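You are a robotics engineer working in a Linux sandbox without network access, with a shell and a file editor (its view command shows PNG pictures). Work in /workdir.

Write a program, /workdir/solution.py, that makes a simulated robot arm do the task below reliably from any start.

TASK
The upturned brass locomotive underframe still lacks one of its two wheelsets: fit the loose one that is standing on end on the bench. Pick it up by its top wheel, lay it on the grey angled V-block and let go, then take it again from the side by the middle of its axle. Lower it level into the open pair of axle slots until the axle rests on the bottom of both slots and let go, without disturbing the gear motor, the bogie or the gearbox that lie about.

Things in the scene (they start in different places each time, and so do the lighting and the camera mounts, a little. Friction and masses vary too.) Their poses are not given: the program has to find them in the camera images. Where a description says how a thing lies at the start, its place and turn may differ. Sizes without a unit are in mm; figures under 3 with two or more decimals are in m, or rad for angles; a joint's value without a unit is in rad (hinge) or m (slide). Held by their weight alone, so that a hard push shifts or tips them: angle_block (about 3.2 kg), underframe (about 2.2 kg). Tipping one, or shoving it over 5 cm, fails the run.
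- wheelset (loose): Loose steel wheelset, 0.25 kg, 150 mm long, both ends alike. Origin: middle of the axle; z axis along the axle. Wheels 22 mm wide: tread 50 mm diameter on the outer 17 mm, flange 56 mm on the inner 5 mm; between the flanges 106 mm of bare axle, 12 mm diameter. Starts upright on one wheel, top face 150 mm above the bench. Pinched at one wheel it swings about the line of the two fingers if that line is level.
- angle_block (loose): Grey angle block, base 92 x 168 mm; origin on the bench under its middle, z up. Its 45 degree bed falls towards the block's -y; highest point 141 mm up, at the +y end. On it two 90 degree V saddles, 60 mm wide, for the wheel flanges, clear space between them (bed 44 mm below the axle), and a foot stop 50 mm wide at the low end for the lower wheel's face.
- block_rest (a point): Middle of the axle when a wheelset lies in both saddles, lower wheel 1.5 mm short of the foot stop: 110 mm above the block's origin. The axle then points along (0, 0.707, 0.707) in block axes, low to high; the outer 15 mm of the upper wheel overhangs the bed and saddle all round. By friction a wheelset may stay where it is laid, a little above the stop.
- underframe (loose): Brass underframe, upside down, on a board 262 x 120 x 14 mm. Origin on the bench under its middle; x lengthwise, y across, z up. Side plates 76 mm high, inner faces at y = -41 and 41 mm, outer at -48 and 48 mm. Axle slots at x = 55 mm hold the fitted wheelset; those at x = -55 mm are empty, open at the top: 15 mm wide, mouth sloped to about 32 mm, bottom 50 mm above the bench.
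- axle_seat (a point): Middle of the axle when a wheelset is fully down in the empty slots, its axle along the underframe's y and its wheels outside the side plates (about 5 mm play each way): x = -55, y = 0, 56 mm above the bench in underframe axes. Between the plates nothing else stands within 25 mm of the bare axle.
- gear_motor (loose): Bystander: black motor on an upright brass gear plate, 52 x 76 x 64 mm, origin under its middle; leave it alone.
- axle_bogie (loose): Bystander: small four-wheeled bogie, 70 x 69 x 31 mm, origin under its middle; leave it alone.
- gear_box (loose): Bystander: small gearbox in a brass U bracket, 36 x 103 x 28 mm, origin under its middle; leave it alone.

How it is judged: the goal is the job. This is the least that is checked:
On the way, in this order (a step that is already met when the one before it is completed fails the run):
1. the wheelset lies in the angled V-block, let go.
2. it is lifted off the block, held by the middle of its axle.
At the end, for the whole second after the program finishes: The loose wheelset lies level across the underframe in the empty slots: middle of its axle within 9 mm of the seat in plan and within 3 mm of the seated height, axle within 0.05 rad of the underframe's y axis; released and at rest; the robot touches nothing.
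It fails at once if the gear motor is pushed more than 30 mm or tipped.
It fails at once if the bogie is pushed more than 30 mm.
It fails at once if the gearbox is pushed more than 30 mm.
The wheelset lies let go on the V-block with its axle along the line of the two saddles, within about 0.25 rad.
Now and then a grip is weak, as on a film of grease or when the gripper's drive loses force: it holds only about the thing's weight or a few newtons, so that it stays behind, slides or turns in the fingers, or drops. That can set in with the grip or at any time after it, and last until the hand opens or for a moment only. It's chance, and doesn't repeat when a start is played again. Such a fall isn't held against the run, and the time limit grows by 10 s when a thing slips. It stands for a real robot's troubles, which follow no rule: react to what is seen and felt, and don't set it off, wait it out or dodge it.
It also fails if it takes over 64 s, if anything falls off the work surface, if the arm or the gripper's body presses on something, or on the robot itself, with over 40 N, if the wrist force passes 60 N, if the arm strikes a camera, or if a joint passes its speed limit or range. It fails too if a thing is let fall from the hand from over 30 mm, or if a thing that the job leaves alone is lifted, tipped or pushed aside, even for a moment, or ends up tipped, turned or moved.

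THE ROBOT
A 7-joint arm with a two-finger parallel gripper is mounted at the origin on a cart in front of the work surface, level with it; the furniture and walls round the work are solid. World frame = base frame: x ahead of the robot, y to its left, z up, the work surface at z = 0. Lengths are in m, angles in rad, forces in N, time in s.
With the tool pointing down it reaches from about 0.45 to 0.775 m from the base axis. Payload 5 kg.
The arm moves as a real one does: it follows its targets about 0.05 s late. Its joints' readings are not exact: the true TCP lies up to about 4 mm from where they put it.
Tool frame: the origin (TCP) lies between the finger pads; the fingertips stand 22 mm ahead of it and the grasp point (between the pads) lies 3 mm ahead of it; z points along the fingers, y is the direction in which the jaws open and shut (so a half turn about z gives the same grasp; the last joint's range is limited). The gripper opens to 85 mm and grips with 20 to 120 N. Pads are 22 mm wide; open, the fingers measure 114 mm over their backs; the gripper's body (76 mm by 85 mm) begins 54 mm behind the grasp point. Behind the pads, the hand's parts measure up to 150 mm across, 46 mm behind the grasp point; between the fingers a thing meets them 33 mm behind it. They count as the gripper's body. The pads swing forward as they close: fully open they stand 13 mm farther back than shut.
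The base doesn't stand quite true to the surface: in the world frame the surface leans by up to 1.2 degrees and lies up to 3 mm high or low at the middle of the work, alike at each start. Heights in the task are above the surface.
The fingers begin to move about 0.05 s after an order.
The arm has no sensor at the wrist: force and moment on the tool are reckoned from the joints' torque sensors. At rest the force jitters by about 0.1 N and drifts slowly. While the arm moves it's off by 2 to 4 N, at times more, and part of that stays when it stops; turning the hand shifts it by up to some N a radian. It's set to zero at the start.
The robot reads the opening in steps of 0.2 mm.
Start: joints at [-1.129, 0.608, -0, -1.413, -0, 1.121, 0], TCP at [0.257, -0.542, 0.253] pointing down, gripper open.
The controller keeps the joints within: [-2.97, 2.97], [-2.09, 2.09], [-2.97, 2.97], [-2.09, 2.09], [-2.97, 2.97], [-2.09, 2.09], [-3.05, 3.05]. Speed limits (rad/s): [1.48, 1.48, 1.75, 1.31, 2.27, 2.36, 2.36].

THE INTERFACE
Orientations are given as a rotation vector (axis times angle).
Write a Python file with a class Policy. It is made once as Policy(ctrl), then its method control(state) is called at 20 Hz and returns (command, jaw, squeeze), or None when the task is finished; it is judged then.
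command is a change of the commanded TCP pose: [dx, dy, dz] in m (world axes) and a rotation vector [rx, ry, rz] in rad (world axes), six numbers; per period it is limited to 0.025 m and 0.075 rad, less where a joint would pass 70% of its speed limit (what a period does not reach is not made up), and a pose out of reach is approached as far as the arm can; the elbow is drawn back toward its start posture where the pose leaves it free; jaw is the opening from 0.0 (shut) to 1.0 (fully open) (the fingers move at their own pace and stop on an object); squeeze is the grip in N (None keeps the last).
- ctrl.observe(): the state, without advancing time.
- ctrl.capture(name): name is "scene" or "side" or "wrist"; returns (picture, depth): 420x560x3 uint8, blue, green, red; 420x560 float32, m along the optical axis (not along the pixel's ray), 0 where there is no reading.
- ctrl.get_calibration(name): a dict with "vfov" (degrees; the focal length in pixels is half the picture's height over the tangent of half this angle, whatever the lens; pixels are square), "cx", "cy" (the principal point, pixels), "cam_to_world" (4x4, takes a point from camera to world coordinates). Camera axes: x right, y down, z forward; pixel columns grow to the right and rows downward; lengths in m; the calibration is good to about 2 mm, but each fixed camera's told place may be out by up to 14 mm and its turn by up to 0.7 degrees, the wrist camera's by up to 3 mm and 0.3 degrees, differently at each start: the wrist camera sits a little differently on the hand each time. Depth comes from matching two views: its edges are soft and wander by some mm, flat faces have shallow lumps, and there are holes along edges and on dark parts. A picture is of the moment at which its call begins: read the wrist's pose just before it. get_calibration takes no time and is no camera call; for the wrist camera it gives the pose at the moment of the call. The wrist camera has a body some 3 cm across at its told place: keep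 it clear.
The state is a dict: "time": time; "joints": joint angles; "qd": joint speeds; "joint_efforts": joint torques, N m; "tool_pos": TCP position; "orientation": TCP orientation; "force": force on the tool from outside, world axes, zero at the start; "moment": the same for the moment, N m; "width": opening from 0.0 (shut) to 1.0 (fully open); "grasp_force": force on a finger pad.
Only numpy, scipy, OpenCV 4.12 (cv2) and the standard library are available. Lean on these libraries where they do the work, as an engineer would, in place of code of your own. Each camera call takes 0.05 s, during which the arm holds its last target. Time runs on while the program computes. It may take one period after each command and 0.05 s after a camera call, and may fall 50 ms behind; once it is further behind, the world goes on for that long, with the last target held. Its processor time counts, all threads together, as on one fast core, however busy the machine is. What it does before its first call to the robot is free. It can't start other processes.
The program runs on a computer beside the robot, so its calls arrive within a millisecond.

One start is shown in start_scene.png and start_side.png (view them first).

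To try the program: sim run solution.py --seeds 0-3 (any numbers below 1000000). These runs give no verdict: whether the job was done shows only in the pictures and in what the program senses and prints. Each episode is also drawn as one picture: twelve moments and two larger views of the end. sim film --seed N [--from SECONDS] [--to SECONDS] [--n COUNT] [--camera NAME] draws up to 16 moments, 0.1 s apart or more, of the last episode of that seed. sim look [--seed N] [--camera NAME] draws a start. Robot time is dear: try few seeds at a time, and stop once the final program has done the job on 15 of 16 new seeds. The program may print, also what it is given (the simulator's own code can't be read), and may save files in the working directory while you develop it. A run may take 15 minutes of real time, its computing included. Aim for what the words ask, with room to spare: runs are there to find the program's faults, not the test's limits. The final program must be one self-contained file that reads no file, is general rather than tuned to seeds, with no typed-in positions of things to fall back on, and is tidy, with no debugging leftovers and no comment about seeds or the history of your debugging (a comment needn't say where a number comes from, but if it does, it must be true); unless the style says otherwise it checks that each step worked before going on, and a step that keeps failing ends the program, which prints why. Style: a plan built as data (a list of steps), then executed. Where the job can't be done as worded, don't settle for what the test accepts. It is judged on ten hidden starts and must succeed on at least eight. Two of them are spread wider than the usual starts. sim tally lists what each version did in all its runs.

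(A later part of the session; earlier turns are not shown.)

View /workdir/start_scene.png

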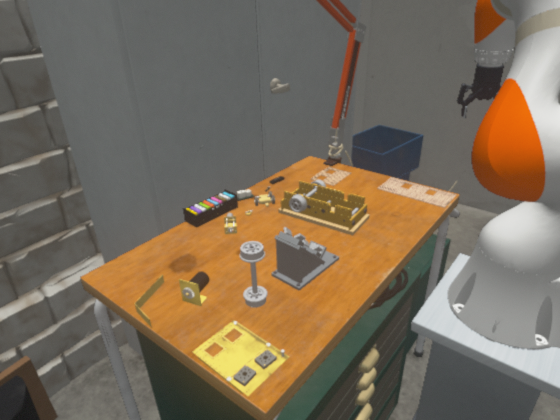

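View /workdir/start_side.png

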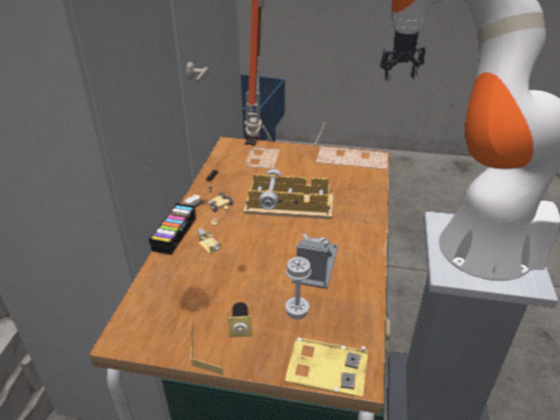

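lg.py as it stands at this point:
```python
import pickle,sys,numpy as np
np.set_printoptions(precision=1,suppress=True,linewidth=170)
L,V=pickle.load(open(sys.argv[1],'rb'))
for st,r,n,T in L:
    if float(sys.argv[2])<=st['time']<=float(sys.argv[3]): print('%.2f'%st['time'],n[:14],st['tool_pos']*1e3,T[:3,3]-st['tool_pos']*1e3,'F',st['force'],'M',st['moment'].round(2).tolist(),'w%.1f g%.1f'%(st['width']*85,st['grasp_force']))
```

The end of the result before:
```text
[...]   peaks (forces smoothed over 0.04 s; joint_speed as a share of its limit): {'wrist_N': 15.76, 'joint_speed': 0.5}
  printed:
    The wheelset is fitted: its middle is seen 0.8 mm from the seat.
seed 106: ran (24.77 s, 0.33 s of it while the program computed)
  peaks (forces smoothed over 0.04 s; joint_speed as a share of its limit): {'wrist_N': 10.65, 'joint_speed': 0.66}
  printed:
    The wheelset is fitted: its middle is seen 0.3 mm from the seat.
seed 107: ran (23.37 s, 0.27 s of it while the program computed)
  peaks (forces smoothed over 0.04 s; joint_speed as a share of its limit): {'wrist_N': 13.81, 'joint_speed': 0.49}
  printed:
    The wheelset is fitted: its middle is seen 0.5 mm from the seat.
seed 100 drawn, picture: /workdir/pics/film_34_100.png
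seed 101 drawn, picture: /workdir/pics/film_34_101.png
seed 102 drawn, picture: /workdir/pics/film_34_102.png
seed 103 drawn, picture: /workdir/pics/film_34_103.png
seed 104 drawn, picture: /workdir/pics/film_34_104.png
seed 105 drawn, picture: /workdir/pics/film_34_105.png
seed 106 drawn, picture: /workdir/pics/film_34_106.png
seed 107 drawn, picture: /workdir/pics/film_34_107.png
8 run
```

```bash
cd /workdir; rm d/r*.pkl; f='grep -E seed.*:|peaks|Could|FAULT|find|fitted|Giving|Error|qmax'
python3 dev.py "carry to the block" 1.35 0.3 10; sim run devrun.py --seeds 20-21 | $f
python3 dev.py "lift by the wheel" 0.0 0.3 4; sim run devrun.py --seeds 22 | $f
python3 dev.py "carry to the underframe" 0.55 0.3 6; sim run devrun.py --seeds 23 | $f
python3 dev.py "lift off the block" 0.0 0.2 3; sim run devrun.py --seeds 24 | $f
```

```text
seed 20: ran (24.81 s, 0.56 s of it while the program computed)
  peaks (forces smoothed over 0.04 s; joint_speed as a share of its limit): {'wrist_N': 26.89, 'joint_speed': 0.65}
    FAULT 8.175
    Could not carry to the block: the wheelset slipped out of the fingers.
    10.4-13.2 find the wheelset again: at [534.6 107.7 105.7] [-7.  70.6 70.5]
    The wheelset is fitted: its middle is seen 0.6 mm from the seat.
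    d/r506_281.pkl qmax [1.13, 0.89, 0.31, 1.82, 0.78, 1.55, 0.88] q6min 0.60
seed 21: ran (24.14 s, 0.79 s of it while the program computed)
  peaks (forces smoothed over 0.04 s; joint_speed as a share of its limit): {'wrist_N': 40.1, 'joint_speed': 0.66}
    FAULT 8.15
    Could not carry to the block: the block cannot be reached with this grip.
    10.2-13.0 find the wheelset again: at [464.5  74.4 106. ] [ 2.2 71.3 70.1]
    The wheelset is fitted: its middle is seen 0.8 mm from the seat.
    d/r520_288.pkl qmax [1.13, 0.77, 0.33, 2.01, 0.93, 1.49, 1.39] q6min 0.49
seed 20 drawn, picture: /workdir/pics/film_36_20.png
seed 21 drawn, picture: /workdir/pics/film_36_21.png
seed 22: ran (30.87 s, 0.38 s of it while the program computed)
  peaks (forces smoothed over 0.04 s; joint_speed as a share of its limit): {'wrist_N': 11.41, 'joint_speed': 0.66}
    FAULT 7.0167
    Could not lift by the wheel: the wheelset slipped out of the fingers.
    9.2-9.8 find the wheelset again: at [601.7 382.1  70.5] [  0.5   0.8 100. ]
    The wheelset is fitted: its middle is seen 0.5 mm from the seat.
    d/r591_386.pkl qmax [1.13, 1.12, 0.29, 1.94, 1.04, 1.77, 1.2] q6min 0.52
seed 22 drawn, picture: /workdir/pics/film_37_22.png
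seed 23: ran (37.01 s, 1.11 s of it while the program computed)
  peaks (forces smoothed over 0.04 s; joint_speed as a share of its limit): {'wrist_N': 11.69, 'joint_speed': 0.68}
    Could not grip the middle of the axle: the wheelset does not lie still.
    21.5-21.7 find the wheelset again: at [566.7  44.5 108.8] [12.3 70.2 70.1]
    FAULT 25.9417
    Could not carry to the underframe: the wheelset slipped out of the fingers.
    27.9-31.2 find the wheelset again: at [596.2 -65.5  25.8] [-98.9 -15.    1.3]
    Could not grip the fallen wheelset's axle: the axle cannot be reached.
    32.6-32.7 find the wheelset again: at [596.1 -65.7  25.8] [-98.9 -14.8   1.4]
    Could not grip the fallen wheelset's axle: the axle cannot be reached.
    33.9-34.1 find the wheelset again: at [595.4 -65.7  25.6] [-98.9 -15.    1.4]
    Could not grip the fallen wheelset's axle: the axle cannot be reached.
    35.3-35.5 find the wheelset again: at [594.9 -65.7  25.7] [-98.9 -14.8   1.5]
    Could not grip the fallen wheelset's axle: the axle cannot be reached.
    Giving up: that step has failed 4 times.
    d/r526_374.pkl qmax [1.13, 1.3, 0.5, 2.05, 1.35, 1.91, 1.29] q6min 0.60
seed 23 drawn, picture: /workdir/pics/film_38_23.png
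seed 24: ran (34.26 s, 0.56 s of it while the program computed)
  peaks (forces smoothed over 0.04 s; joint_speed as a share of its limit): {'wrist_N': 11.86, 'joint_speed': 0.55}
    FAULT 16.3833
    Could not lift off the block: the grip does not hold the wheelset firmly.
    19.1-19.6 find the wheelset again: at [610.7  76.2 107.4] [-0.  71.  70.4]
    Could not lift off the block: the grip does not hold the wheelset firmly.
    24.3-24.8 find the wheelset again: at [610.6  76.3 107.6] [-0.  71.  70.4]
    The wheelset is fitted: its middle is seen 0.4 mm from the seat.
    d/r618_297.pkl qmax [1.13, 1.04, 0.39, 1.92, 0.74, 1.57, 1.47] q6min 0.53
seed 24 drawn, picture: /workdir/pics/film_39_24.png
```

```bash
cd /workdir; python3 lg.py d/r520_288.pkl 8.1 10.0 | cut -c1-140; echo; python3 lg.py d/r618_297.pkl 21.4 22.6| cut -c1-140;  python3 - <<'E'
import pickle,numpy as np,solution as S
np.set_printoptions(precision=2,suppress=True)
L,V=pickle.load(open('d/r526_374.pkl','rb'))
for v in V:
    if 'axle' in v[5]['now'][0] or 'check' in v[5]['now'][0]:
        T=S.pose(v[1]['tool_pos']*1e3,S.turn(v[1]['orientation']));print(v[1]['time'],S.coordinates(T),np.linalg.norm(S.wrist_of(T)),v[5]['wheelset'][:3,3])
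print(v[5]['fixtures'])
E
```

View /workdir/pics/film_38_23.png

```text
8.10 carry to the b [472.4 124.9 313. ] [ -4.8 -13.5 -17.4] F [-1.7 -0.4  0.4] M [1.08, 0.14, 0.01] w47.1 g72.4
8.15 carry to the b [469.7 116.9 305.2] [ -3.1  -8.6 -24.3] F [-1.  -1.2  0. ] M [0.97, 0.04, -0.03] w47.1 g72.4
8.20 carry to the b [467.8 111.5 293.7] [ -1.7  -4.5 -29.9] F [-1.4 -0.6  0.4] M [1.09, 0.1, -0.01] w47.1 g72.4
8.25 carry to the b [466.8 108.5 278.9] [ -0.7  -1.8 -32.9] F [ 0.9 -0.2  1.2] M [0.67, -0.03, -0.32] w53.1 g0.1
8.30 carry to the b [466.3 107.2 261.9] [ -0.3  -0.5 -32.5] F [-0.3 -0.8  0.3] M [0.98, 0.1, 0.09] w57.1 g0.3
8.35 carry to the b [466.1 106.8 244.3] [ -0.1  -0.1 -28.9] F [ 0.2 -1.4 -0.2] M [0.9, 0.09, 0.14] w57.1 g0.0
8.40 carry to the b [466.  106.7 228.1] [  0.  -0. -23.] F [-0.1 -1.  -0.6] M [1.07, 0.19, 0.14] w57.1 g0.0
8.45 carry to the b [465.9 106.7 214.5] [  0.1   0.1 -16.1] F [-0.2 -1.2 -1.8] M [1.02, 0.13, 0.2] w57.1 g0.0
8.50 carry to the b [465.9 106.7 204.5] [ 0.2  0.  -9.6] F [-1.3 -2.5  1.7] M [0.87, 0.32, -0.09] w57.1 g0.1
8.55 carry to the b [465.8 106.6 198. ] [ 0.2  0.1 -4.4] F [ 0.3  0.9 -0.6] M [1.28, 0.12, 0.14] w57.1 g0.4
8.60 carry to the b [465.9 106.7 194.7] [ 0.2  0.  -1.4] F [ 0.2 -0.5 -0.5] M [1.12, 0.16, 0.14] w51.4 g0.3
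8.65 carry to the b [465.9 106.7 193.4] [ 0.1  0.  -0.1] F [ 0.2 -0.6  0.1] M [1.07, 0.11, 0.15] w44.1 g0.3
8.70 carry to the b [466.  106.7 193.2] [ 0.1 -0.   0.1] F [ 0.5 -0.9  0.6] M [0.99, 0.08, 0.15] w36.5 g0.3
8.75 free the hand [466.  106.7 193.2] [ 0.  -0.   0.1] F [ 0.2 -1.3  0. ] M [0.97, 0.07, 0.18] w29.1 g0.2
8.97 free the hand [466.2 106.9 194.3] [-0.2 -0.2 -0.9] F [ 0.1  9.7 29.3] M [-2.77, 0.08, 0.07] w10.2 g92.6
9.03 free the hand [466.3 106.9 194.3] [-0.2 -0.2 -0.9] F [ 0.3  9.5 28.8] M [-2.73, 0.05, 0.1] w10.2 g92.4
9.07 free the hand [466.4 107.1 194.4] [-0.3 -0.4 -1. ] F [ 1.5  8.6 18.4] M [-1.08, -0.02, 0.07] w16.1 g10.1
9.12 free the hand [466.2 107.  193.8] [-0.2 -0.3 -0.5] F [0.6 0.1 0.9] M [0.78, 0.02, 0.01] w23.5 g0.6
9.18 free the hand [466.1 106.8 193.4] [-0.  -0.1 -0.1] F [ 1.1 -0.5  0.1] M [0.84, 0.03, -0.11] w29.6 g0.0
9.22 free the hand [466.  106.7 193.4] [-0. -0. -0.] F [ 1.1 -0.3 -0. ] M [0.81, 0.01, -0.13] w30.1 g0.0
9.28 free the hand [466.  106.8 193.3] [-0.   0.3  0.3] F [ 1.6 -0.9  0.6] M [0.78, -0.01, -0.09] w30.1 g0.0
9.32 free the hand [466.  106.8 193.4] [0.1 1.6 1.5] F [ 0.8 -0.6 -0.2] M [0.78, -0.03, -0.1] w30.1 g0.0
9.38 free the hand [466.  107.3 193.9] [0.1 3.7 3.6] F [ 1.  -1.1 -0.7] M [1.01, 0.06, -0.08] w30.1 g0.2
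9.43 free the hand [466.  108.7 195.3] [0.2 5.9 5.7] F [ 0.6 -2.  -1.4] M [0.9, 0.0, 0.07] w30.1 g0.2
9.47 free the hand [466.1 111.3 197.9] [0.3 7.2 6.9] F [ 0.8 -2.6 -0.7] M [0.97, 0.06, 0.17] w30.1 g0.2
9.53 free the hand [466.2 114.9 201.4] [0.2 7.5 7.3] F [-0.5 -1.1 -0. ] M [0.85, 0.03, 0.2] w30.1 g0.0
9.57 free the hand [466.3 118.9 205.2] [0.2 7.5 7.3] F [ 0.2 -0.4  0.1] M [0.81, -0.01, 0.07] w30.1 g0.0
9.62 free the hand [466.4 122.9 209.1] [0.2 7.5 7.3] F [ 0.2 -1.7 -0.2] M [0.78, -0.05, 0.22] w30.1 g0.0
9.68 free the hand [466.5 126.8 212.9] [0.2 7.4 7.2] F [-0.1  0.  -0.1] M [0.77, -0.06, 0.01] w30.1 g0.0
9.72 free the hand [466.6 130.8 216.8] [0.2 7.4 7.2] F [-0.5  0.7 -0.8] M [0.69, -0.11, -0.04] w30.1 g0.0
9.78 free the hand [466.7 134.7 220.6] [0.2 7.4 7.2] F [-1.2 -0.6 -1.8] M [0.54, -0.29, 0.27] w30.1 g0.0
9.82 free the hand [466.8 138.7 224.5] [0.2 7.4 7.2] F [-1.6 -0.5 -2.5] M [0.44, -0.37, 0.31] w30.1 g0.0
9.88 free the hand [466.9 142.6 228.3] [0.2 6.9 6.7] F [-0.2 -0.2 -2.3] M [0.47, -0.35, 0.05] w30.1 g0.0
9.93 free the hand [467.  146.4 232. ] [0.1 5.5 5.3] F [ 0.6  0.5 -0.6] M [0.67, -0.15, -0.14] w30.1 g0.0
9.97 free the hand [467.1 149.7 235.2] [0.  3.3 3.3] F [ 1.   1.  -1.2] M [0.51, -0.32, -0.2] w30.1 g0.0

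21.40 grip the middl [610.6  74.  109.5] [ 0.  -0.   0.1] F [-2.1 -1.3 -1.2] M [-0.84, -0.16, 0.27] w30.1 g0.0
21.45 grip the middl [610.6  74.  109.5] [ 0. -0.  0.] F [-2.3 -1.4 -1.2] M [-0.84, -0.16, 0.28] w30.1 g0.0
21.50 grip the middl [610.6  74.  109.6] [ 0. -0.  0.] F [-2.1 -1.4 -1.2] M [-0.83, -0.16, 0.27] w24.2 g0.0
21.55 grip the middl [610.6  74.  109.6] [ 0. -0.  0.] F [-2.1 -1.5 -1.1] M [-0.82, -0.15, 0.28] w16.8 g0.0
21.60 grip the middl [610.6  74.  109.6] [ 0.  0. -0.] F [-2.7 -2.8  0.5] M [-0.78, -0.06, 0.34] w10.7 g34.4
21.65 lift off the b [610.6  74.  109.6] [ 0.  -0.3  0.3] F [-2.5 -2.  -0.2] M [-0.77, -0.11, 0.33] w10.7 g34.1
21.70 lift off the b [610.6  73.9 109.7] [ 0.1 -1.5  1.5] F [-2.6 -0.9 -1.4] M [-0.81, -0.11, 0.34] w9.7 g68.1
21.75 lift off the b [610.6  73.5 110.1] [ 0.2 -3.7  3.7] F [-2.6  0.3 -4.7] M [-1.12, -0.16, 0.34] w9.7 g68.1
21.80 lift off the b [610.5  72.1 111.5] [ 0.3 -5.7  5.7] F [-2.3  1.6 -5.5] M [-1.26, -0.13, 0.29] w9.7 g68.1
21.85 lift off the b [610.6  69.5 114.1] [ 0.3 -6.1  6.2] F [-1.7  2.3 -4.9] M [-1.31, -0.08, 0.24] w9.9 g54.5
21.90 lift off the b [610.7  66.3 117.3] [ 0.2 -4.8  4.8] F [-0.9  1.5 -2.3] M [-1.1, -0.03, 0.14] w11.4 g11.2
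21.95 lift off the b [610.9  63.3 120.3] [ 0.1 -2.6  2.6] F [-1.1 -0.2 -1.1] M [-0.95, -0.07, 0.17] w11.6 g8.0
22.00 lift off the b [611.   61.4 122.1] [-0.1 -0.8  0.9] F [-0.9 -0.4 -0.9] M [-1.0, 0.25, 0.35] w11.6 g7.3
22.05 lift off the b [611.   60.7 122.9] [-0.  -0.1  0.1] F [-1.8  0.6 -0.5] M [-0.89, 0.14, 0.25] w11.6 g6.8
22.10 lift off the b [610.9  60.6 123.1] [ 0.   0.1 -0. ] F [-7.   0.7  0.5] M [-0.78, 0.83, 0.91] w11.6 g5.6
22.15 lift off the b [610.8  60.6 123.1] [ 0.1  0.  -0. ] F [-2.5  0.5  0.4] M [-0.9, 0.34, 0.4] w11.6 g5.7
22.36 lift off the b [610.8  60.6 123. ] [ 0.1 -0.1 -0. ] F [-2.2  0.4  0.7] M [-0.83, 0.32, 0.35] w11.4 g7.5
22.41 lift off the b [610.8  60.6 123. ] [ 0.1 -0.1 -0.1] F [-2.2  0.6  0.6] M [-0.84, 0.31, 0.38] w11.4 g7.5
22.46 lift off the b [610.8  60.6 123. ] [ 0.1 -0.1 -0.1] F [-2.1  1.   0.9] M [-0.78, 0.28, 0.34] w11.4 g7.5
22.51 lift off the b [610.8  60.6 123. ] [ 0.1 -0.1 -0.1] F [-1.8  1.2  0.9] M [-0.76, 0.24, 0.29] w11.4 g7.5
22.56 lift off the b [610.8  60.6 123. ] [ 0.1 -0.1 -0. ] F [-1.6  1.4  0.8] M [-0.76, 0.21, 0.27] w11.4 g7.5
15.6917 [557.92  -1.74 156.49   0.77  -0.13  -1.74] 560.1773016738963 [565.87  45.25 108.08]
15.7417 [557.94  -1.76 156.54   0.77  -0.13  -1.74] 560.1817176189641 [566.42  45.77 107.82]
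16.5917 [561.17  15.47 168.45   0.46  -0.08  -1.74] 553.316169750657 [566.41  45.76 107.8 ]
17.8417 [530.6    2.37 145.8    0.75  -0.61  -1.9 ] 427.07849496180194 [566.07  45.57 107.08]
19.5917 [584.74 -10.6  140.94   1.02   0.32  -1.6 ] 706.0965643612793 [566.82  46.19 108.2 ]
23.4417 [558.53  -2.45 157.24   0.77  -0.13  -1.74] 559.8214438335082 [566.75  44.54 108.75]
23.4917 [558.54  -2.43 157.24   0.77  -0.13  -1.74] 559.829642411412 [566.36  45.81 107.99]
31.3833 [566.56 -66.25 260.    -0.    -0.    -0.12] 597.3360920872213 [596.21 -65.49  25.84]
32.7583 [566.56 -66.25 287.     0.    -0.    -0.12] 605.8994031084547 [596.08 -65.66  25.79]
34.1333 [566.56 -66.25 314.     0.    -0.    -0.12] 615.5284025184473 [595.39 -65.65  25.62]
35.5 [566.56 -66.25 341.     0.    -0.    -0.12] 626.1747730545604 [594.88 -65.69  25.7 ]
{'block': array([[  0.99,   0.16,   0.01, 564.73],
       [ -0.16,   0.99,   0.01,  45.34],
       [ -0.01,  -0.01,   1.  ,  -2.14],
       [  0.  ,   0.  ,   0.  ,   1.  ]]), 'frame': array([[   1.  ,   -0.01,    0.01,  604.1 ],
       [   0.01,    1.  ,    0.01, -161.38],
       [  -0.01,   -0.01,    1.  ,   -1.27],
       [   0.  ,    0.  ,    0.  ,    1.  ]])}
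```

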